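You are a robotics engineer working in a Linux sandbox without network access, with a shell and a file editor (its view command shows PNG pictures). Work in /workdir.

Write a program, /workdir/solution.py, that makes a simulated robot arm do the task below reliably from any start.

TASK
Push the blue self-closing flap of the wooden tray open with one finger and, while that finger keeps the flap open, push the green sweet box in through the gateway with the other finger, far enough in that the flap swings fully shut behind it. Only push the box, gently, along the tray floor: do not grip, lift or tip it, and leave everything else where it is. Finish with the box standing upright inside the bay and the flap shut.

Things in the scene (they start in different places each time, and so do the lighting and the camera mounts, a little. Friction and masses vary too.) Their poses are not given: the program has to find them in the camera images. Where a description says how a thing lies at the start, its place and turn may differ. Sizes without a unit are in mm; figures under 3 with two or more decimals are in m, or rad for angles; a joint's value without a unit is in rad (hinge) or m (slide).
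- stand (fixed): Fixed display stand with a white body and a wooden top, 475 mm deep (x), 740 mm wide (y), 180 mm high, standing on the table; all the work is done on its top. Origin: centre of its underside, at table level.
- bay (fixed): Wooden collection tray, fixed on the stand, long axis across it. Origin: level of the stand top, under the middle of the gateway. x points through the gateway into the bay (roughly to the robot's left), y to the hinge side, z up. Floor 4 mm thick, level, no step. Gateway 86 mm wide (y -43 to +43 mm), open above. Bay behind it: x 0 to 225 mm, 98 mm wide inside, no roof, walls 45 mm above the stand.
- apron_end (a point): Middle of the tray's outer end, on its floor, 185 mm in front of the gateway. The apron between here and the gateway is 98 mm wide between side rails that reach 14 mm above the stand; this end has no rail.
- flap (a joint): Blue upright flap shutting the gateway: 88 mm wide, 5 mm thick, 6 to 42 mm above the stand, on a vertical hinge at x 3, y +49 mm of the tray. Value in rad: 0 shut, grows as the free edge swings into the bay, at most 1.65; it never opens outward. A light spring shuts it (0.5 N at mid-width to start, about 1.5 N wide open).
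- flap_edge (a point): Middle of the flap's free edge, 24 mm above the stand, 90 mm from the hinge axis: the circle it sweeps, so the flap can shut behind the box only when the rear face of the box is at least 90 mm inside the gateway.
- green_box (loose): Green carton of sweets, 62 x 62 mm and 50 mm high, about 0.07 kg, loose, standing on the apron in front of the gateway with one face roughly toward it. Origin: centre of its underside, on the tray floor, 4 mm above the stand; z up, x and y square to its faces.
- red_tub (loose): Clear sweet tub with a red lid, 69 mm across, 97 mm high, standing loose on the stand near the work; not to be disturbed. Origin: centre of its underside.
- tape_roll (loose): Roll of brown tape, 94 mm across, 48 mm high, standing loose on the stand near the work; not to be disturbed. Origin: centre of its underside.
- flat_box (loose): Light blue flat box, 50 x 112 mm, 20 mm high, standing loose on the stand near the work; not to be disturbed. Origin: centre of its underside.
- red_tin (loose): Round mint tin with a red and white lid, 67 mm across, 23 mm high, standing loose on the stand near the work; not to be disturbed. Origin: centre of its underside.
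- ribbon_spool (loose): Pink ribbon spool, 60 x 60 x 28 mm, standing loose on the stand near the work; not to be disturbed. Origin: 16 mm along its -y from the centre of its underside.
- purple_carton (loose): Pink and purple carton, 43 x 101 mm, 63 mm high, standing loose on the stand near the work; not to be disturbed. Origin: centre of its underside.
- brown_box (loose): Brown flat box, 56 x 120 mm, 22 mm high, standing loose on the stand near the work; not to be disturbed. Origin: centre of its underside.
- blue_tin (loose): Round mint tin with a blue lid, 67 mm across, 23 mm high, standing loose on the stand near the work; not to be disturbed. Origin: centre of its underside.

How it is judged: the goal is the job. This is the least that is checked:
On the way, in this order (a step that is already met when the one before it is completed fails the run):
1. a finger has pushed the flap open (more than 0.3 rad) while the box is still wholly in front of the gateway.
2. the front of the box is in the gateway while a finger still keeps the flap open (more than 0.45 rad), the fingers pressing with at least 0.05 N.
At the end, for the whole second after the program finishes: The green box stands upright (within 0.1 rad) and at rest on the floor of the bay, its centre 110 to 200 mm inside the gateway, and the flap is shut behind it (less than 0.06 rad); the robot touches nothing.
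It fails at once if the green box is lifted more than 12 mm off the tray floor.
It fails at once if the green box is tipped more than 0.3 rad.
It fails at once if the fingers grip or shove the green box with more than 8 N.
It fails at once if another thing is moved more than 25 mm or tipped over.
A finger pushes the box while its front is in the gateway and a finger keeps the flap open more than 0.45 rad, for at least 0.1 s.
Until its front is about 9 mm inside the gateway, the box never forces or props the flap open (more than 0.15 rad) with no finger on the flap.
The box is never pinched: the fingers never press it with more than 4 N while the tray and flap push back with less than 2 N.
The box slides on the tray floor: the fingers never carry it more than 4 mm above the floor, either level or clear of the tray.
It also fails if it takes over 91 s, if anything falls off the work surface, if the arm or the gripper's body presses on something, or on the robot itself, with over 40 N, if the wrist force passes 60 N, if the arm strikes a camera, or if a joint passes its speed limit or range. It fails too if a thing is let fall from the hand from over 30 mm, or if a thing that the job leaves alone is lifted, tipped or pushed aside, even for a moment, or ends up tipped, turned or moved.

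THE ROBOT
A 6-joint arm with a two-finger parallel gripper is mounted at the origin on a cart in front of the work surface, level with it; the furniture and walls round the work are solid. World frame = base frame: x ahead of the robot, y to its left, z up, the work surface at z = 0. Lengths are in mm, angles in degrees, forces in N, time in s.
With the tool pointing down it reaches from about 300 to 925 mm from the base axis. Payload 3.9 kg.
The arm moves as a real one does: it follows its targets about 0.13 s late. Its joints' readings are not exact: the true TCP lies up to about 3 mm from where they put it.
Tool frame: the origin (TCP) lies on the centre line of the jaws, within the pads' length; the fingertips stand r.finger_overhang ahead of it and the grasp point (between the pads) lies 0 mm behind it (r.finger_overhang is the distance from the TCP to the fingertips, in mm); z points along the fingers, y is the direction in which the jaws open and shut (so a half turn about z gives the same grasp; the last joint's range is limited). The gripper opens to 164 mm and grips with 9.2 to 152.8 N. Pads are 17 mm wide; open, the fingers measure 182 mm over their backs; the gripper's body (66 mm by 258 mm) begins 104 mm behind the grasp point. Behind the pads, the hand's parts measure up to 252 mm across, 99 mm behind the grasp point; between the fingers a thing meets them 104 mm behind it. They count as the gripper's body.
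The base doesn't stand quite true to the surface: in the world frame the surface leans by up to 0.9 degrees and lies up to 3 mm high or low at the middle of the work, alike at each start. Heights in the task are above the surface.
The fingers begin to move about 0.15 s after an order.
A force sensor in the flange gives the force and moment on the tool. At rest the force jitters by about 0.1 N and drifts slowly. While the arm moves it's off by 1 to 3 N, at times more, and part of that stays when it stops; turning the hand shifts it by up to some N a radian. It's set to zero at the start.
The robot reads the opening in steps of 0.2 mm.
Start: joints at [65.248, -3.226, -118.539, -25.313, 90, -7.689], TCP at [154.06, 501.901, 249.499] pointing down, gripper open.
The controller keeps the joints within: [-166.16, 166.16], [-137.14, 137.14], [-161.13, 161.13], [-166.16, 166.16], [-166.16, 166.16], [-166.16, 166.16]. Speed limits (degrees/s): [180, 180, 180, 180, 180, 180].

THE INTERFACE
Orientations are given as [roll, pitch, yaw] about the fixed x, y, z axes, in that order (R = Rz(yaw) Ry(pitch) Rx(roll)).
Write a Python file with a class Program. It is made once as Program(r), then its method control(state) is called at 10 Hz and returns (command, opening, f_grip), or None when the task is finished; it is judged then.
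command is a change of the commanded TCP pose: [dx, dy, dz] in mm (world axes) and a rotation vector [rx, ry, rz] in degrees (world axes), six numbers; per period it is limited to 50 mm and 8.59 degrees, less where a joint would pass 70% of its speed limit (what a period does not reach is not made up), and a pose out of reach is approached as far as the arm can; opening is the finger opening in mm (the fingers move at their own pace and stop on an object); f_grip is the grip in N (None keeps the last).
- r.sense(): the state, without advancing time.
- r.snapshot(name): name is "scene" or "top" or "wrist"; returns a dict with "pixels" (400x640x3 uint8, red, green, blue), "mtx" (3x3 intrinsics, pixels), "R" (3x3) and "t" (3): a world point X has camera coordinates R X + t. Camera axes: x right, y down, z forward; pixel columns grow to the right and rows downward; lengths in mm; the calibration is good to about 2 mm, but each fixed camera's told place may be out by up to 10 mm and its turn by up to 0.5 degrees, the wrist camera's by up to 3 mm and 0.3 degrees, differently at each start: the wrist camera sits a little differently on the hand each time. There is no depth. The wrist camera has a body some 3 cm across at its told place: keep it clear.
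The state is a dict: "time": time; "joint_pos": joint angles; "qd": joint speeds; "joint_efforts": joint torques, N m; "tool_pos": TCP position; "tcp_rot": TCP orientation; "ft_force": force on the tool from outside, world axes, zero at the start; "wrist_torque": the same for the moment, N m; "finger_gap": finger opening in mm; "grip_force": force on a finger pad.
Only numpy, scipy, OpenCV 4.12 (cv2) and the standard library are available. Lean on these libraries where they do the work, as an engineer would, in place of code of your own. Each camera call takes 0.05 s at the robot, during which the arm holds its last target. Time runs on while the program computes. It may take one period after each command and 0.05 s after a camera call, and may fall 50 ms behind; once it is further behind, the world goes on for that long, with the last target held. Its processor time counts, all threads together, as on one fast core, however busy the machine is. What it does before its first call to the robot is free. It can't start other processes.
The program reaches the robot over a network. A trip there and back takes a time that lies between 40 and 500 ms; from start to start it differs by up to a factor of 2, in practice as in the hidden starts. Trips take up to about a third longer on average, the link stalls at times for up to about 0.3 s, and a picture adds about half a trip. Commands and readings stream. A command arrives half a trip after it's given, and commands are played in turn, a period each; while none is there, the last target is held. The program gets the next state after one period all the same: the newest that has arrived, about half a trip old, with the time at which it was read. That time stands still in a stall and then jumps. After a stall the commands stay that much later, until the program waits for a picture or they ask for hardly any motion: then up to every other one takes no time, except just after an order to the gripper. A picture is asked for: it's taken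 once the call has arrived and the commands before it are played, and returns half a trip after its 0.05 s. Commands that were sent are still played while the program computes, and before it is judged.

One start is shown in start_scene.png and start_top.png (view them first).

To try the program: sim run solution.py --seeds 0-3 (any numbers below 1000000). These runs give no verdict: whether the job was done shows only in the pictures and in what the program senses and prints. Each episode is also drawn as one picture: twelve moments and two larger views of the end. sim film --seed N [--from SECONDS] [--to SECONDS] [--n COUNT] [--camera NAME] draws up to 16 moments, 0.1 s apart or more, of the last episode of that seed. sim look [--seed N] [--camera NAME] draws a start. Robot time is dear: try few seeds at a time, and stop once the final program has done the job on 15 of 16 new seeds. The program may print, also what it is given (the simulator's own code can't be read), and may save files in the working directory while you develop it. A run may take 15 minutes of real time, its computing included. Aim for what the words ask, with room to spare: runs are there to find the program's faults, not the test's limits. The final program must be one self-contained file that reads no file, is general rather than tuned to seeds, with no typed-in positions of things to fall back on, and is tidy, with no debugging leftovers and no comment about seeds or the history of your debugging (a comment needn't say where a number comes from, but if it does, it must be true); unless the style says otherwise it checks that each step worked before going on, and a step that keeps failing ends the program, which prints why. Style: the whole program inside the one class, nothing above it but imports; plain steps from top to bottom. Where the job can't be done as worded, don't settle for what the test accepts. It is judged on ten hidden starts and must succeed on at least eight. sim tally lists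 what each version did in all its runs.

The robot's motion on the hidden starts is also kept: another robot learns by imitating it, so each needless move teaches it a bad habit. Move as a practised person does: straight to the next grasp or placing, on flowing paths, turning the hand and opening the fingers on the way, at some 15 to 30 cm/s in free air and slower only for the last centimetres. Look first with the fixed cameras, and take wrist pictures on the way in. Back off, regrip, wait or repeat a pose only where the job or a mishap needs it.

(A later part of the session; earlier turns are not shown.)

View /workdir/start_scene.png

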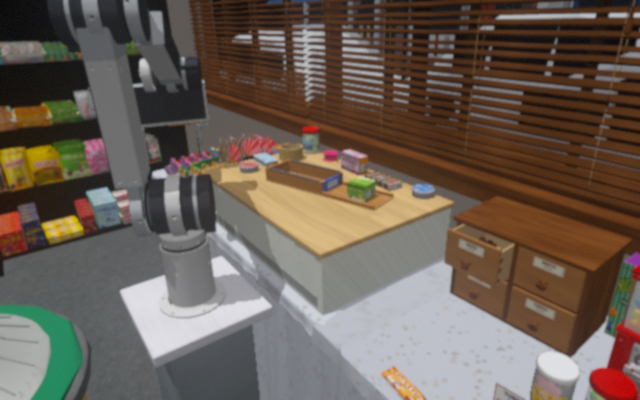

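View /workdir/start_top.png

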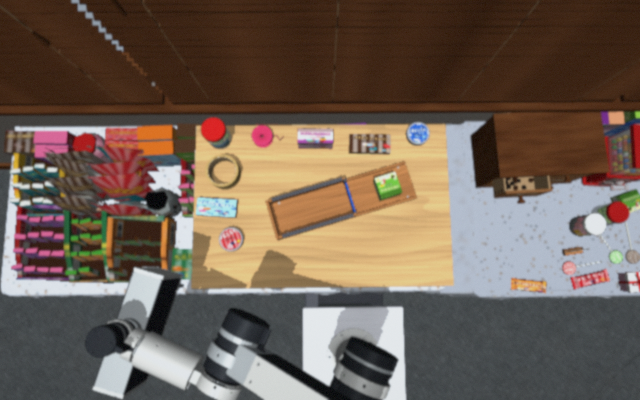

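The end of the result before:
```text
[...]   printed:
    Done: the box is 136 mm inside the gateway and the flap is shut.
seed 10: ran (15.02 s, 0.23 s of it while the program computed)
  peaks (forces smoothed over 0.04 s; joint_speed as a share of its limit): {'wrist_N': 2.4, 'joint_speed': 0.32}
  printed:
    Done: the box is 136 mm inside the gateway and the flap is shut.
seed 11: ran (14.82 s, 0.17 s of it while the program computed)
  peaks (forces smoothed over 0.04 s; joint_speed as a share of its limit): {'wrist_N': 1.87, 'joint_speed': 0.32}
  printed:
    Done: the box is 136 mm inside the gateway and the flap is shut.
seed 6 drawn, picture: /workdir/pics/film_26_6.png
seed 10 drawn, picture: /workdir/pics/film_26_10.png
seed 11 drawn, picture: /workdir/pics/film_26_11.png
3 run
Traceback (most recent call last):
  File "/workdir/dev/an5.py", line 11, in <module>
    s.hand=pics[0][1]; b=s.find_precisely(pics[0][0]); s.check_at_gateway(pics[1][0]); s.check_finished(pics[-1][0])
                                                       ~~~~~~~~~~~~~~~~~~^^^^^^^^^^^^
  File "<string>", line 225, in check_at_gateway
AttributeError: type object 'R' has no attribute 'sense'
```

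```bash
cd /workdir; sim film --seed 10 --from 5.8 --to 13.3 --n 16 --camera wrist
```

View /workdir/pics/film_26_10.png

```text
picture: /workdir/pics/part_0_10.png
```

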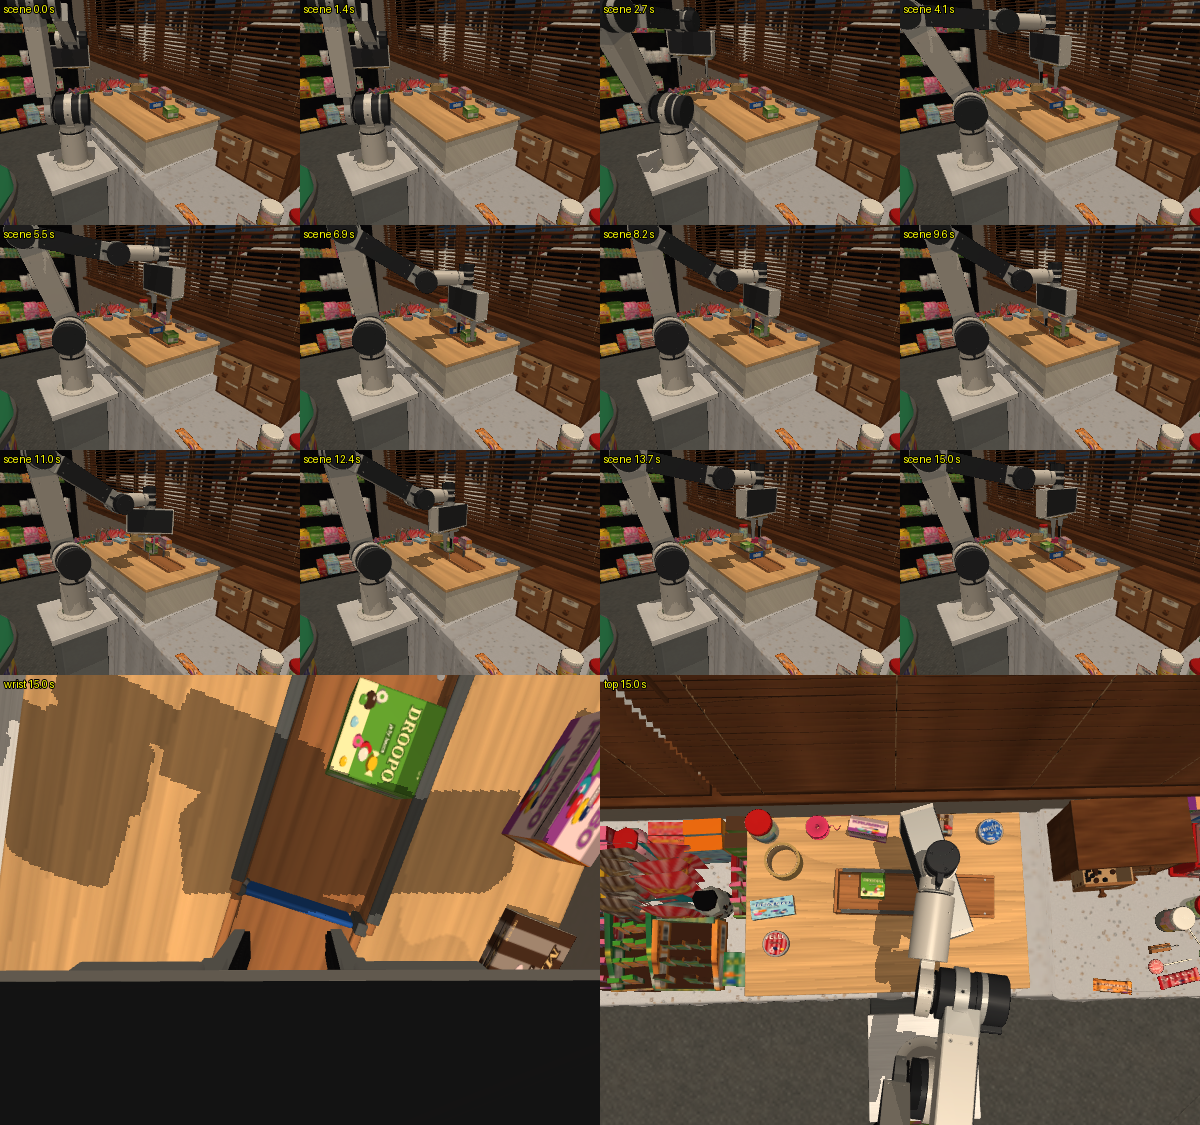

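View /workdir/pics/part_0_10.png

```bash
cd /workdir; cat solution.py; awk 'length>120' solution.py
```

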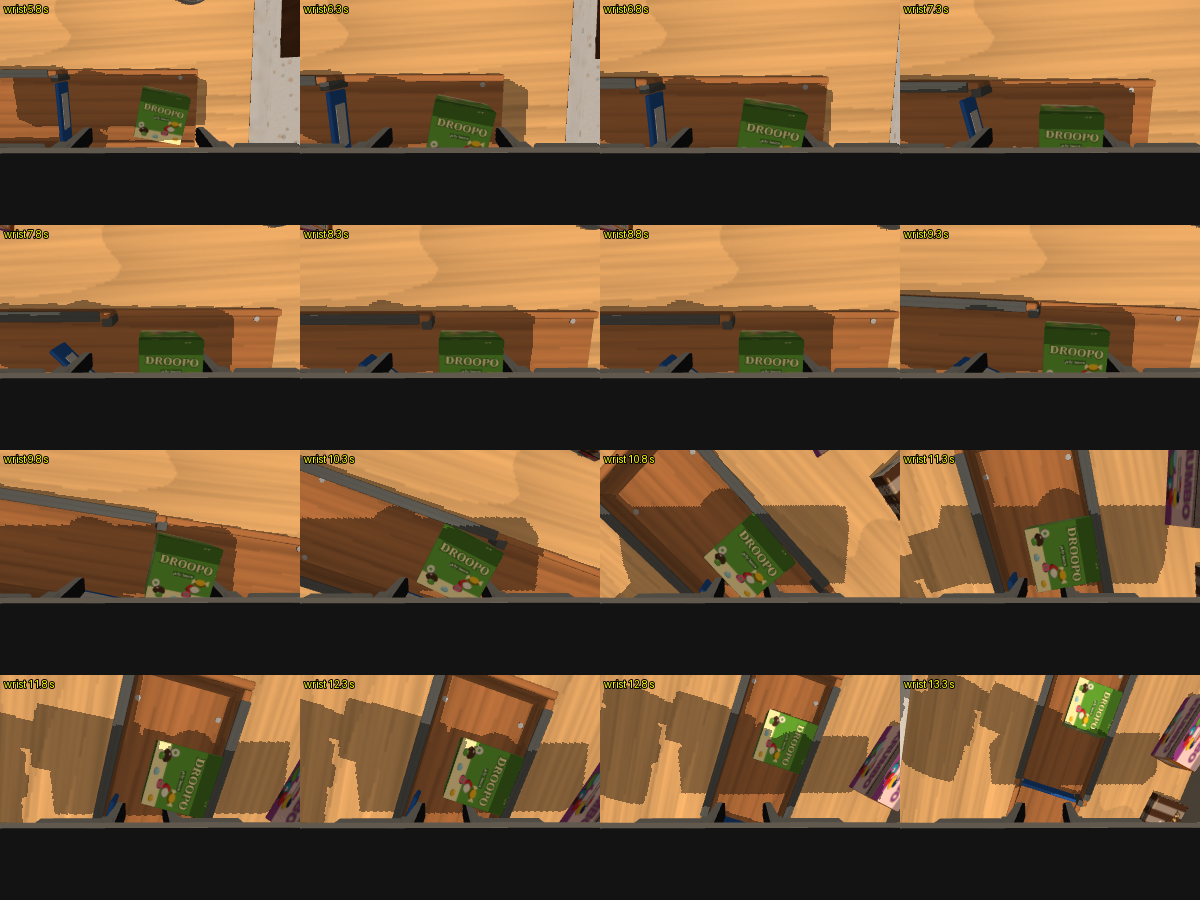

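```text
import cv2
import numpy as np
from scipy.optimize import least_squares
from scipy.spatial.transform import Rotation


class Program:
    """Holds the flap open with one finger while the other pushes the box into the bay.

    The fingers straddle the box: the "holder" ahead of it, the "pusher" behind it. The holder
    opens the flap and stays on it while the hand turns and closes round it, so that the pusher
    takes the box past the holder, along the far wall. Lifting the hand lets the flap shut.

    Lengths are in mm, angles in degrees. The tray and the box have a pose (x, y, z, yaw); the
    hand has (x, y, z, yaw, opening). In the tray's frame the hand's yaw is the direction from
    the pusher to the holder.
    """

    # The things and the hand.
    STAND_TOP = 180.0
    FLOOR = 4.0
    HALF_GATE = 43.0
    HALF_BAY = 49.0
    HALF_BOX = 31.0
    BOX_HEIGHT = 50.0
    HINGE_TOP = (3.0, 49.0, 42.0)
    HALF_PAD = 8.5
    FINGER = 9.0            # thickness at the tip
    TAPER = 0.06            # gain in thickness per mm up the finger's back
    BODY_ROW = 250          # below this row the hand's body may block the wrist camera

    # The plan, in the tray's frame.
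    LOOK = (-55.0, 55.0, 165.0)
    TIP_HEIGHT = 20.0
    OPENING = 116.0
    GATE_STOP = (-40.0, -4.0)   # centre of the box, lined up just short of the gateway
    HOLD = (77.0, 42.0)         # x of the holder and y of its outermost corner, flap wide open
    PUSH_END = 100.0            # x of the corner of the pusher's pad at the end

    # Motion.
    PERIOD = 0.1
    FREE_SPEED = 280.0
    PUSH_SPEED = 60.0
    TURN_SPEED = 60.0
    FINGER_SPEED = 110.0
    GRIP = 9.2
    KNOCK = 12.0            # jump of the wrist force that means a collision, N
    JAM = 3.0               # force on the fingers that means a jam, N
    TOUCH = 0.1             # least force on the fingers while one holds the flap, N
    TRIES = 3

    def __init__(self, r):
        self.r = r
        self.state = None
        self.hand = None            # commanded pose, world frame
        self.tray = None            # pose, world frame
        self.mount = None           # told rotation and translation from the hand to the wrist camera
        self.camera_shift = None    # correction to that translation
        self.steps = self.run()

    def control(self, state):
        self.state = state
        return next(self.steps, None)

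    def run(self):
        state = self.state
        self.hand = np.r_[state["tool_pos"], state["tcp_rot"][2], state["finger_gap"]]
        try:
            self.note_camera_mount()
            self.tray, _ = self.see("top", self.find_roughly)
            yield from self.fly_to_tray()
            box = self.see("wrist", self.find_precisely)
            yield from self.open_flap_and_line_up(box)
            box = self.see("wrist", self.check_at_gateway)
            yield from self.push_past_holder(box)
            yield from self.let_flap_go()
            box = self.see("wrist", self.check_finished)
            print(f"Done: the box is {box[0]:.0f} mm inside the gateway and the flap is shut.")
        except RuntimeError as why:
            print(f"Stopped: {why}.")
            if self.tray is not None:
                yield from self.lift_clear()

    # ---- Steps

    def fly_to_tray(self):
        """Climb over the things on the stand and sweep across to where the wrist camera sees the tray."""
        goal = self.hand_in_world([*self.LOOK, 0, self.OPENING])
        above = self.hand + 0.25 * (goal - self.hand)
        above[2] = goal[2]
        yield from self.follow([above, goal], self.FREE_SPEED, blend=0.6)

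    def open_flap_and_line_up(self, box):
        """Straddle the box and move toward the bay: the holder opens the flap, the flat pad squares the box."""
        rear = self.place(box, [-self.HALF_BOX, 0, 0])[:2]
        goal = np.subtract(self.GATE_STOP, [self.HALF_BOX, 0])
        drift = np.degrees(np.arctan2(goal[1] - rear[1], goal[0] - rear[0]))
        off_centre = self.HALF_BOX * np.tan(np.radians(0.55 * box[3] - drift))
        start = rear + [self.OPENING / 2, off_centre]
        goal = goal + [self.OPENING / 2, off_centre]
        behind = start - [12, 0]
        low = self.TIP_HEIGHT + self.r.finger_overhang
        path = [[*behind, low + 75], [*behind, low + 25], [*behind, low], [*start, low], [*goal, low]]
        path = [self.hand_in_world([*p, 0, self.OPENING]) for p in path]
        speeds = [200, 200, 90, self.PUSH_SPEED, self.PUSH_SPEED]
        yield from self.follow(path, speeds, guarded=True)

    def push_past_holder(self, box):
        """Swing the flap wide and keep the holder on it while the pusher takes the box in.

        The pusher's corner bears a little to the hinge side of the box's middle. That steers the
        box's nose away from the holder, to the far wall, which then guides it.
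        """
        off_centre = self.HALF_BOX * np.tan(np.radians(15 + box[3]))
        x0, y0, _ = self.place(box, [-self.HALF_BOX, off_centre, 0])
        y_past_post = -self.HALF_GATE + 3 + self.HALF_BOX + off_centre
        y_by_wall = -self.HALF_BAY + 2 + self.HALF_BOX + off_centre
        xs = np.linspace(x0, self.PUSH_END, 60)
        ys = np.interp(xs, [x0, -20, 10, 38], [y0, y_past_post, y_past_post, y_by_wall])
        off_the_box = [self.hand_moved(-3, 0), self.holding(x0 - 3, y0)]
        path = off_the_box + [self.holding(x, y) for x, y in zip(xs, ys)]
        yield from self.follow(path, self.PUSH_SPEED, blend=0.3, guarded=True)

    def let_flap_go(self):
        """Lift both fingers out, drawing back from the box, to where the wrist camera sees the gateway."""
        path = [self.hand_moved(-3, 3), self.hand_moved(-5, 45), self.hand_moved(-85, 110)]
        yield from self.follow(path, [40, 150, 200], guarded=True)

    def lift_clear(self):
        """After a failure, take the fingers straight up out of the tray."""
        goal = self.hand.copy()
        goal[2] = max(goal[2], self.STAND_TOP + 100)
        yield from self.follow([goal], 100)

    # ---- Motion

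    def holding(self, x, y):
        """Hand pose with the corner of the pusher's pad at the tray's (x, y) and the holder on the open flap."""
        back = self.FINGER / 2 + self.TAPER * (self.HINGE_TOP[2] - self.TIP_HEIGHT)
        angle = 0.0
        for _ in range(8):
            along = np.array([np.cos(angle), np.sin(angle)])
            across = np.array([-along[1], along[0]])
            pusher = np.array([x, y]) - self.FINGER / 2 * along + self.HALF_PAD * across
            half_width = back * abs(along[1]) + self.HALF_PAD * abs(along[0])
            span = np.subtract(self.HOLD, [0, half_width]) - pusher
            angle = np.arctan2(span[1], span[0])
        return self.hand_in_world([*(pusher + span / 2), self.TIP_HEIGHT + self.r.finger_overhang,
                                   np.degrees(angle), np.hypot(*span) - self.FINGER])

    def hand_in_world(self, pose):
        return np.r_[self.place(self.tray, pose[:3]), self.tray[3] + pose[3] - 90, pose[4]]

    def hand_moved(self, along_tray, up):
        return self.hand + np.r_[self.place([0, 0, 0, self.tray[3]], [along_tray, 0, up]), 0, 0]

    def follow(self, waypoints, speeds, blend=0.4, guarded=False):
        """Stream the hand through world poses; averaging over `blend` seconds rounds corners and eases the ends."""
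        path = np.vstack([self.hand, waypoints])
        legs = np.diff(path, axis=0)
        times = np.cumsum(np.r_[0, np.max([np.linalg.norm(legs[:, :3], axis=1) / speeds,
                                           abs(legs[:, 3]) / self.TURN_SPEED,
                                           abs(legs[:, 4]) / self.FINGER_SPEED], axis=0)])
        forces = []
        for now in np.arange(1, np.ceil((times[-1] + blend) / self.PERIOD) + 1) * self.PERIOD:
            forces.append(np.array(self.state["ft_force"]))
            jump = np.linalg.norm(forces[-1] - forces[-4:][0])
            if guarded and (jump > self.KNOCK or self.state["grip_force"] > self.JAM):
                raise RuntimeError("the hand ran into something")
            window = np.linspace(now - blend, now, 21)
            pose = np.array([np.interp(window, times, axis).mean() for axis in path.T])
            step, self.hand = pose - self.hand, pose
            yield [*step[:3], 0.0, 0.0, step[3]], pose[4], self.GRIP

    # ---- Looking

    def see(self, camera, reader):
        """Read a picture, taking another if the reader objects to it."""
        for _ in range(self.TRIES):
            try:
                return reader(self.r.snapshot(camera))
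            except RuntimeError as error:
                why = error
        raise why

    def note_camera_mount(self):
        picture = self.r.snapshot("wrist")
        turn = Rotation.from_euler("xyz", self.state["tcp_rot"], degrees=True).as_matrix()
        self.mount = picture["R"] @ turn, picture["R"] @ self.state["tool_pos"] + picture["t"]

    def find_roughly(self, picture):
        """World poses of the tray and the box: the green square that has the best tray pattern ahead of it."""
        red, _, blue = self.colour_shares(picture)
        blueness = blue - red
        # Five lines of tray points: the blue flap and the walls' two grey caps, then wood either side of the flap.
        lines = np.linspace([[3, -36, 40], [20, 53, 46], [20, -53, 46], [30, -30, 4], [-25, -30, 4]],
                            [[3, 42, 40], [150, 53, 46], [150, -53, 46], [30, 30, 4], [-25, 30, 4]], 8, axis=1)
        weights = np.array([1, 0.5, 0.5, -1, -1])
        box_places = np.mgrid[-170:-70:3, -24:25:4, 0:1].reshape(3, -1).T
        pattern = lines - box_places[:, None, None]
        best_score, best = 0.35, None
        for centre, box_yaw in self.green_squares(picture):
            for yaw in range(45, 136, 2):
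                frame = np.r_[centre, self.STAND_TOP, yaw]
                scores = self.sample(blueness, self.project(picture, self.place(frame, pattern))).mean(axis=2) @ weights
                if scores.max() > best_score:
                    tray = np.r_[self.place(frame, -box_places[scores.argmax()]), yaw]
                    box = frame + [0, 0, self.FLOOR, (box_yaw - yaw + 45) % 90 - 45]
                    best_score, best = scores.max(), (tray, box)
        if best is None:
            raise RuntimeError("cannot find the tray with the green box in front of its flap")
        return best

    def find_precisely(self, picture):
        """Fix the tray's pose from close by, and return the box's pose in the tray's frame."""
        self.camera_shift = self.mount[0] @ self.fit_fingers(picture)
        picture = self.calibrated(picture)
        tray, box = self.find_roughly(picture)
        self.tray = self.fit_tray(picture, tray)
        x, y, _, yaw = self.in_frame(self.tray, box)
        return self.fit_box(picture, [x, y, self.FLOOR, yaw])

    def check_at_gateway(self, picture):
        """Return the box's pose, provided that the flap is held and the box will clear the gatepost."""
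        if self.r.sense()["grip_force"] < self.TOUCH:
            raise RuntimeError("the finger is not holding the flap")
        box = self.fit_box(self.calibrated(picture), [*self.GATE_STOP, self.FLOOR, 0])
        corner = self.place(box, [self.HALF_BOX, -self.HALF_BOX, 0])
        if corner[1] < -self.HALF_GATE + 1.5:
            raise RuntimeError("the box is not lined up with the gateway")
        return box

    def check_finished(self, picture):
        """Return the box's pose, provided that it is well inside the bay with the flap shut."""
        picture = self.calibrated(picture)
        red, _, blue = self.colour_shares(picture)
        front_edge = np.array([[[-2.5, -15, 0], [-2.5, -50, 0]], [[-2.5, -50, 0], [-2.5, -85, 0]]])
        angle, = self.fit_edges("the shut flap", picture, red - blue,
                                lambda p: self.place(self.tray, self.place([*self.HINGE_TOP, p[0]], front_edge)),
                                guess=[0], spread=[3], search=10)
        if angle > 3:
            raise RuntimeError("the flap has not shut")
        expected = [self.PUSH_END + self.FINGER / 2 + self.HALF_BOX, self.HALF_BOX - self.HALF_BAY + 2]
        box = self.fit_box(picture, [*expected, self.FLOOR, 0])
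        if not 110 < box[0] < 200:
            raise RuntimeError("the box is not far enough into the bay")
        return box

    def calibrated(self, picture):
        return dict(picture, t=picture["t"] + self.camera_shift)

    def fit_fingers(self, picture):
        """How far the fingers, outlined against the stand, appear from where the camera's told mount puts them."""
        x, face, tip = self.HALF_PAD, self.hand[4] / 2, self.r.finger_overhang
        back = face + self.FINGER
        pad_x, pad_y = x - 1, face + 0.8    # the visible end of the pad is slightly inset
        edges = np.array([[[x, back + 35 * self.TAPER, tip - 35], [x, back, tip]],
                          [[x, back - 0.5, tip], [x, face + 3.5, tip]],
                          [[pad_x, pad_y, tip], [-pad_x, pad_y, tip]],
                          [[-pad_x, pad_y, tip], [-pad_x, pad_y, tip - 10]]])
        edges = np.vstack([edges, edges[:, ::-1] * [1, -1, 1]])
        from_hand = dict(picture, R=self.mount[0], t=self.mount[1])
        warmth = picture["pixels"] @ np.float32([1, 0, -0.6]) / 400
        return self.fit_edges("the fingers", from_hand, warmth, lambda shift: edges + shift,
                              guess=[0, 0, 0], spread=[2, 2, 2], search=9)

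    def fit_tray(self, picture, guess):
        """World pose of the tray, from the grey caps on the bay's walls and the outline of the shut flap."""
        inner, outer, z = 48.5, 58.5, 46
        edges = np.array([[[20, inner, z], [205, inner, z]], [[205, outer, z], [20, outer, z]],
                          [[205, -inner, z], [20, -inner, z]], [[20, -outer, z], [205, -outer, z]],
                          [[5.5, -32, 42], [5.5, 36, 42]], [[0.5, 36, 6], [0.5, -32, 6]]])
        red, _, blue = self.colour_shares(picture)
        return self.fit_edges("the tray", picture, red - blue, lambda p: self.place(p, edges),
                              guess, spread=[5, 5, 3, 3], search=14)

    def fit_box(self, picture, guess):
        """Pose of the box in the tray's frame, from its outline against the wood."""
        corners = self.HALF_BOX * np.array([[1, -1, 0], [1, 1, 0], [-1, 1, 0], [-1, -1, 0]])
        edges = np.stack([corners, np.roll(corners, -1, axis=0)], axis=1)
        eye = self.in_frame(guess, self.in_frame(self.tray, np.r_[-picture["R"].T @ picture["t"], 0]))
        side_hidden = edges.mean(axis=1) @ eye[:3] < self.HALF_BOX ** 2
        edges[side_hidden, :, 2] = self.BOX_HEIGHT
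        red, green, _ = self.colour_shares(picture)
        wood = np.maximum(red - green, 0)   # the green and the cream print both count as not wood
        return self.fit_edges("the box", picture, wood, lambda p: self.place(self.tray, self.place(p, edges)),
                              guess, spread=[6, 6, 0.01, 6], search=14)

    def fit_edges(self, name, picture, image, model, guess, spread, search):
        """Adjust parameters until the edges of model(parameters) lie on steps in a wrist image.

        The image must rise from the left of each edge to its right. `spread` says how far each
        parameter is expected to be from `guess`, `search` how many pixels away an edge may be.
        """
        along = np.linspace(0.05, 0.95, 20)[:, None]
        image = cv2.GaussianBlur(image, (0, 0), 0.7)

        def points(parameters):
            edges = model(parameters)
            return self.project(picture, edges[:, :1] * (1 - along) + edges[:, 1:] * along)

        parameters = np.array(guess, float)
        for reach in (search, 6, 3):
            expected = points(parameters)
            normals = np.gradient(expected, axis=1)[..., ::-1] * [-1, 1]
            normals /= np.linalg.norm(normals, axis=2, keepdims=True)
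            offsets = np.arange(-reach - 1, reach + 1.1, 0.25)
            profiles = self.sample(image, expected[:, :, None] + offsets[:, None] * normals[:, :, None])
            rises = profiles[..., 8:] - profiles[..., :-8]
            found = expected + offsets[rises.argmax(axis=2) + 4, None] * normals
            in_view = np.all((expected > 3) & (expected < [image.shape[1] - 4, self.BODY_ROW]), axis=2)
            usable = in_view & (rises.max(axis=2) > 0.04)

            def misses(p):
                return np.r_[np.sum((points(p) - found) * normals, axis=2)[usable], 0.5 * (p - guess) / spread]

            fit = least_squares(misses, parameters, loss="cauchy", f_scale=reach / 5, x_scale=spread, ftol=1e-4)
            parameters = fit.x
        if np.sum(abs(fit.fun[:usable.sum()]) < 1.2) < max(15, 0.5 * in_view.sum()):
            raise RuntimeError(f"cannot make out {name} in the wrist picture")
        return parameters

    def green_squares(self, picture):
        """World (centre, yaw) of each green patch that would be the box's size at the height of its lid."""
        red, green, blue = self.colour_shares(picture)
        mask = (green - np.maximum(red, blue) > 0.05).astype(np.uint8)
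        lid = self.STAND_TOP + self.FLOOR + self.BOX_HEIGHT
        to_lid = np.linalg.inv(picture["mtx"] @ np.c_[picture["R"][:, :2], picture["R"][:, 2] * lid + picture["t"]])
        for contour in cv2.findContours(mask, cv2.RETR_LIST, cv2.CHAIN_APPROX_SIMPLE)[0]:
            centre, sides, yaw = cv2.minAreaRect(cv2.perspectiveTransform(contour.astype(np.float32), to_lid))
            if min(sides) > 35 and 50 < max(sides) < 95:
                yield centre, yaw

    # ---- Geometry and pixels

    @staticmethod
    def colour_shares(picture):
        """Red, green and blue as shares of the brightness, which shadows hardly change."""
        pixels = picture["pixels"].astype(np.float32)
        return np.moveaxis(pixels / (pixels.sum(axis=2, keepdims=True) + 15), 2, 0)

    @staticmethod
    def sample(image, pixels):
        rows = pixels.reshape(len(pixels), -1, 2).astype(np.float32)
        return cv2.remap(image, rows, None, cv2.INTER_CUBIC).reshape(pixels.shape[:-1])

    @staticmethod
    def project(picture, points):
        rays = (points @ picture["R"].T + picture["t"]) @ picture["mtx"].T
        return rays[..., :2] / rays[..., 2:]

    @staticmethod
    def place(frame, points):
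        """Points given in a frame, as seen from outside it."""
        return np.asarray(points) @ Rotation.from_euler("z", frame[3], degrees=True).as_matrix().T + frame[:3]

    @classmethod
    def in_frame(cls, frame, pose):
        """A pose given outside a frame, as seen from within it."""
        return np.r_[cls.place([0, 0, 0, -frame[3]], pose[:3] - np.asarray(frame[:3])), pose[3] - frame[3]]
```

```bash
cd /workdir; python3 - <<'E'
s=open('solution.py').read()
def rep(a,b):
    global s
    assert s.count(a)==1,(a,s.count(a)); s=s.replace(a,b)
rep('''        off_centre = self.HALF_BOX * np.tan(np.radians(0.55''','''        # Set the pad off centre so that its line of push turns the box square and carries it sideways.
        off_centre = self.HALF_BOX * np.tan(np.radians(0.55''')
rep('''        y_past_post = -self''','''        # The box's rear must clear the gatepost before it can close up to the wall.
        y_past_post = -self''')
rep("while the hand turns and closes round it,","while the hand turns about it and narrows,")
open('solution.py','w').write(s)
E
sim run solution.py --seeds 100-107 | grep -v drawn
```

```text
seed 100: ran (14.56 s, 0.23 s of it while the program computed)
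  peaks (forces smoothed over 0.04 s; joint_speed as a share of its limit): {'wrist_N': 1.75, 'joint_speed': 0.32}
  printed:
    Done: the box is 136 mm inside the gateway and the flap is shut.
seed 101: ran (14.94 s, 0.22 s of it while the program computed)
  peaks (forces smoothed over 0.04 s; joint_speed as a share of its limit): {'wrist_N': 2.23, 'joint_speed': 0.32}
  printed:
    Done: the box is 136 mm inside the gateway and the flap is shut.
seed 102: ran (14.9 s, 0.14 s of it while the program computed)
  peaks (forces smoothed over 0.04 s; joint_speed as a share of its limit): {'wrist_N': 2.12, 'joint_speed': 0.32}
  printed:
    Done: the box is 136 mm inside the gateway and the flap is shut.
seed 103: ran (15.15 s, 0.23 s of it while the program computed)
  peaks (forces smoothed over 0.04 s; joint_speed as a share of its limit): {'wrist_N': 1.9, 'joint_speed': 0.32}
  printed:
    Done: the box is 136 mm inside the gateway and the flap is shut.
seed 104: ran (14.67 s, 0.13 s of it while the program computed)
  peaks (forces smoothed over 0.04 s; joint_speed as a share of its limit): {'wrist_N': 1.78, 'joint_speed': 0.32}
  printed:
    Done: the box is 137 mm inside the gateway and the flap is shut.
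seed 105: ran (15.85 s, 0.23 s of it while the program computed)
  peaks (forces smoothed over 0.04 s; joint_speed as a share of its limit): {'wrist_N': 1.76, 'joint_speed': 0.32}
  printed:
    Done: the box is 136 mm inside the gateway and the flap is shut.
seed 106: ran (15.39 s, 0.23 s of it while the program computed)
  peaks (forces smoothed over 0.04 s; joint_speed as a share of its limit): {'wrist_N': 3.74, 'joint_speed': 0.32}
  printed:
    Done: the box is 136 mm inside the gateway and the flap is shut.
seed 107: ran (14.86 s, 0.24 s of it while the program computed)
  peaks (forces smoothed over 0.04 s; joint_speed as a share of its limit): {'wrist_N': 3.73, 'joint_speed': 0.32}
  printed:
    Done: the box is 136 mm inside the gateway and the flap is shut.
8 run
```

```bash
cd /workdir; sim run solution.py --seeds 108-115 | grep -v drawn; python3 - <<'E'
import pickle,numpy as np
np.set_printoptions(precision=1,suppress=True,linewidth=150)
log=pickle.load(open('data/f_1799214132799.pkl','rb'))[-1]
for a,b in zip(log[:36],log[1:37]):
    a,b=a[0],b[0]; dt=b['time']-a['time']
    print('%.2f'%b['time'],b['tool_pos'],'v %.0f'%(np.linalg.norm(b['tool_pos']-a['tool_pos'])/max(dt,1e-9)),b['ft_force'],b['grip_force'])
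E
```

```text
seed 108: ran (14.42 s, 0.2 s of it while the program computed)
  peaks (forces smoothed over 0.04 s; joint_speed as a share of its limit): {'wrist_N': 1.79, 'joint_speed': 0.32}
  printed:
    Done: the box is 136 mm inside the gateway and the flap is shut.
seed 109: ran (14.68 s, 0.19 s of it while the program computed)
  peaks (forces smoothed over 0.04 s; joint_speed as a share of its limit): {'wrist_N': 1.75, 'joint_speed': 0.32}
  printed:
    Done: the box is 136 mm inside the gateway and the flap is shut.
seed 110: ran (14.47 s, 0.23 s of it while the program computed)
  peaks (forces smoothed over 0.04 s; joint_speed as a share of its limit): {'wrist_N': 1.86, 'joint_speed': 0.32}
  printed:
    Done: the box is 137 mm inside the gateway and the flap is shut.
seed 111: ran (14.23 s, 0.13 s of it while the program computed)
  peaks (forces smoothed over 0.04 s; joint_speed as a share of its limit): {'wrist_N': 1.82, 'joint_speed': 0.32}
  printed:
    Done: the box is 136 mm inside the gateway and the flap is shut.
seed 112: ran (14.97 s, 0.18 s of it while the program computed)
  peaks (forces smoothed over 0.04 s; joint_speed as a share of its limit): {'wrist_N': 1.84, 'joint_speed': 0.32}
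  printed:
    Done: the box is 136 mm inside the gateway and the flap is shut.
seed 113: ran (14.28 s, 0.23 s of it while the program computed)
  peaks (forces smoothed over 0.04 s; joint_speed as a share of its limit): {'wrist_N': 3.74, 'joint_speed': 0.32}
  printed:
    Done: the box is 137 mm inside the gateway and the flap is shut.
seed 114: ran (15.87 s, 0.18 s of it while the program computed)
  peaks (forces smoothed over 0.04 s; joint_speed as a share of its limit): {'wrist_N': 1.84, 'joint_speed': 0.32}
  printed:
    Done: the box is 137 mm inside the gateway and the flap is shut.
seed 115: ran (14.47 s, 0.17 s of it while the program computed)
  peaks (forces smoothed over 0.04 s; joint_speed as a share of its limit): {'wrist_N': 1.79, 'joint_speed': 0.32}
  printed:
    Done: the box is 137 mm inside the gateway and the flap is shut.
8 run
1.02 [153.9 501.5 249.1] v 0 [ 0.2 -0.1 -0. ] 0.0
1.12 [153.9 501.5 249. ] v 1 [ 0.2 -0.3  0.1] 0.0
1.23 [153.9 501.5 249.1] v 0 [-0.1  0.1 -0. ] 0.0
1.31 [153.9 501.5 249.1] v 1 [ 0.2  0.5 -0.9] 0.0
1.43 [154.8 500.2 250.7] v 18 [-0.7  1.3 -0.8] 0.0
1.51 [156.4 497.7 252.9] v 49 [-0.5  1.2 -0.6] 0.0
1.63 [161.5 489.4 259.2] v 93 [-0.5  1.4 -1.2] 0.0
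1.73 [167.  480.1 266.1] v 141 [-1.1  1.5 -0.6] 0.0
1.81 [173.3 469.  273.7] v 179 [-1.   2.1 -0. ] 0.0
1.93 [184.2 449.8 286.9] v 220 [-1.   2.1 -1.4] 0.0
2.01 [193.6 434.3 298.4] v 258 [-1.2  2.2 -0.5] 0.0
2.12 [207.6 410.6 313.6] v 270 [-0.9  1.8  0. ] 0.0
2.20 [217.  394.7 322. ] v 271 [-0.8  1.5  0.6] 0.0
2.20 [217.  394.7 322. ] v 0 [-0.8  1.5  0.6] 0.0
2.20 [217.  394.7 322. ] v 0 [-0.8  1.5  0.6] 0.0
2.52 [259.7 322.9 344.3] v 266 [ 0.5 -1.4  0.2] 0.0
2.62 [265.7 312.  345.6] v 125 [-0.8  0.4 -0.4] 0.0
2.73 [272.  301.3 345.6] v 115 [-4.3  5.  -0.7] 0.0
2.83 [283.8 281.4 345.7] v 232 [-1.5  2.4  0.2] 0.0
2.92 [296.4 260.2 345.8] v 268 [-2.2  3.3 -1. ] 0.0
3.02 [310.4 236.4 345.8] v 277 [-3.1  2.9  0.1] 0.0
3.12 [324.6 212.3 345.8] v 279 [-2.8  2.9 -0.1] 0.0
3.23 [338.6 188.2 345.8] v 279 [-2.   3.4 -0.8] 0.0
3.33 [351.8 163.8 344.9] v 277 [-2.3  4.2 -0.2] 0.0
3.42 [364.6 141.7 344.6] v 278 [-3.   4.8  0.5] 0.0
3.52 [379.9 115.7 344.7] v 279 [-2.8  5.5 -0.8] 0.0
3.60 [390.5  97.6 344.7] v 279 [-2.4  5.4  0.7] 0.0
3.73 [407.9  67.9 344.7] v 276 [-2.7  4.9  1. ] 0.0
3.83 [420.8  45.8 344.8] v 256 [-1.6  4.7 -0.6] 0.0
4.62 [456.  -13.2 345.5] v 87 [-2.9  6.4  0.1] 0.0
4.72 [456.  -13.2 345.5] v 1 [-2.6  6.2  0.1] 0.0
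4.78 [456.1 -13.3 345.5] v 1 [-2.7  6.5 -0.2] 0.0
4.92 [456.3 -13.4 345.4] v 2 [-3.4  6.6  0.2] 0.0
5.01 [457.9 -13.7 345. ] v 19 [-3.8  6.5  0.6] 0.0
5.12 [462.2 -14.7 341.2] v 53 [-3.9  6.5  0.9] 0.0
5.22 [469.  -16.3 333.5] v 104 [-3.3  6.2  1.1] 0.0
```

```bash
cd /workdir; python3 - <<'E'
import glob,cv2,numpy as np
t=[]
for s in range(100,116):
    im=cv2.imread(sorted(glob.glob(f'pics/film_*_{s}.png'))[-1])
    t.append(np.hstack([cv2.resize(im[675:985,150:520],(240,200)),im[790:990,730:1050]]))
t+= [t[0]*0]*2
cv2.imwrite('pics/o.png',np.vstack([np.hstack(t[i:i+3]) for i in range(0,18,3)]))
E
sim tally
```

View /workdir/pics/o.png

```text
version 1, dev/probe.py: 7 runs, on seeds 0-6; peak wrist force 0 N, highest fall 0 mm, largest shift of a thing to be left alone 0 mm
version 2, dev/probe2.py: 1 runs, on seeds 0; peak wrist force 2 N, highest fall 0 mm, largest shift of a thing to be left alone 0 mm
version 3, dev/t.py: 4 runs, on seeds 1-4; peak wrist force 2 N, highest fall 0 mm, largest shift of a thing to be left alone 0 mm
version 4, dev/t.py: 1 runs, on seeds 0; peak wrist force 2 N, highest fall 0 mm, largest shift of a thing to be left alone 0 mm
version 5, dev/t.py: 3 runs, on seeds 1-3; peak wrist force 2 N, highest fall 0 mm, largest shift of a thing to be left alone 0 mm
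version 6, dev/t.py: 1 runs, on seeds 2; peak wrist force 2 N, highest fall 0 mm, largest shift of a thing to be left alone 0 mm
version 7, dev/t.py: 6 runs, on seeds 4-9; peak wrist force 4 N, highest fall 0 mm, largest shift of a thing to be left alone 0 mm
version 8, solution.py: 3 runs, on seeds 6,10-11; peak wrist force 2 N, highest fall 0 mm, largest shift of a thing to be left alone 0 mm
version 9, solution.py as it stands: 16 runs, on seeds 100-115; peak wrist force 4 N, highest fall 0 mm, largest shift of a thing to be left alone 0 mm
```

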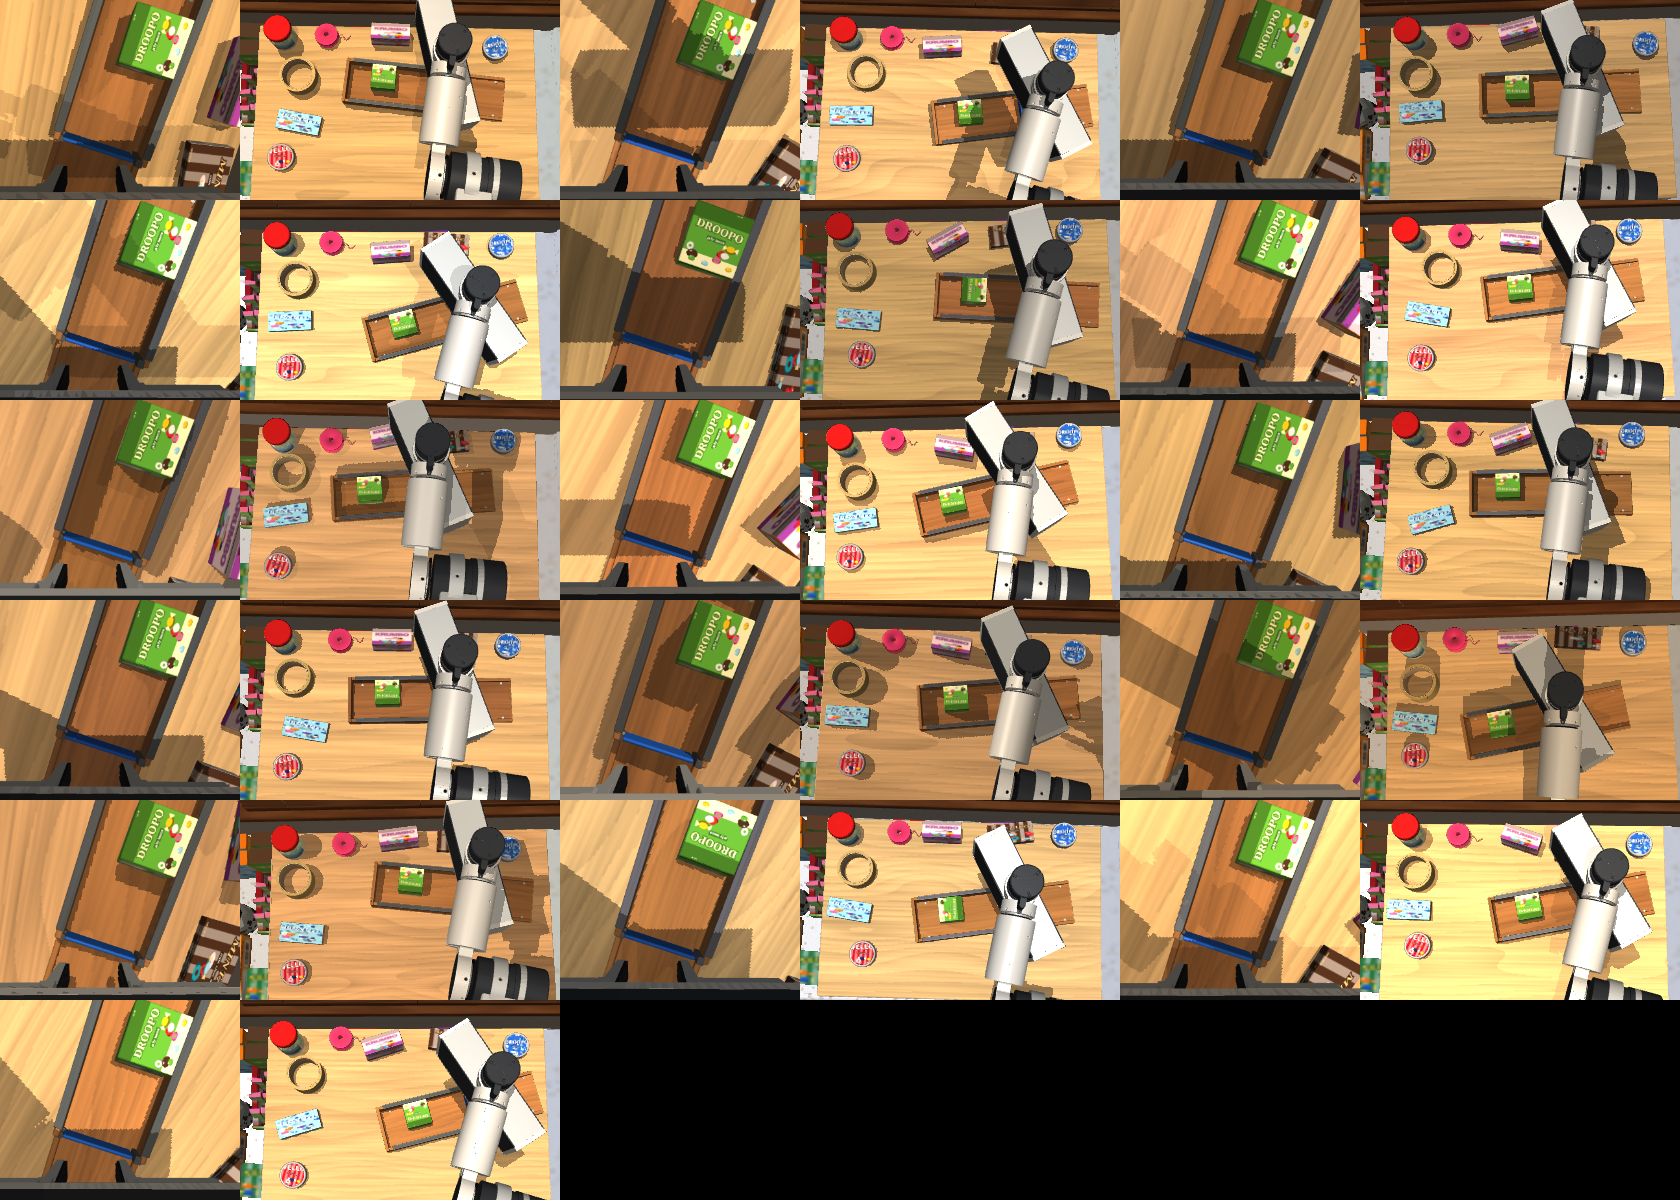

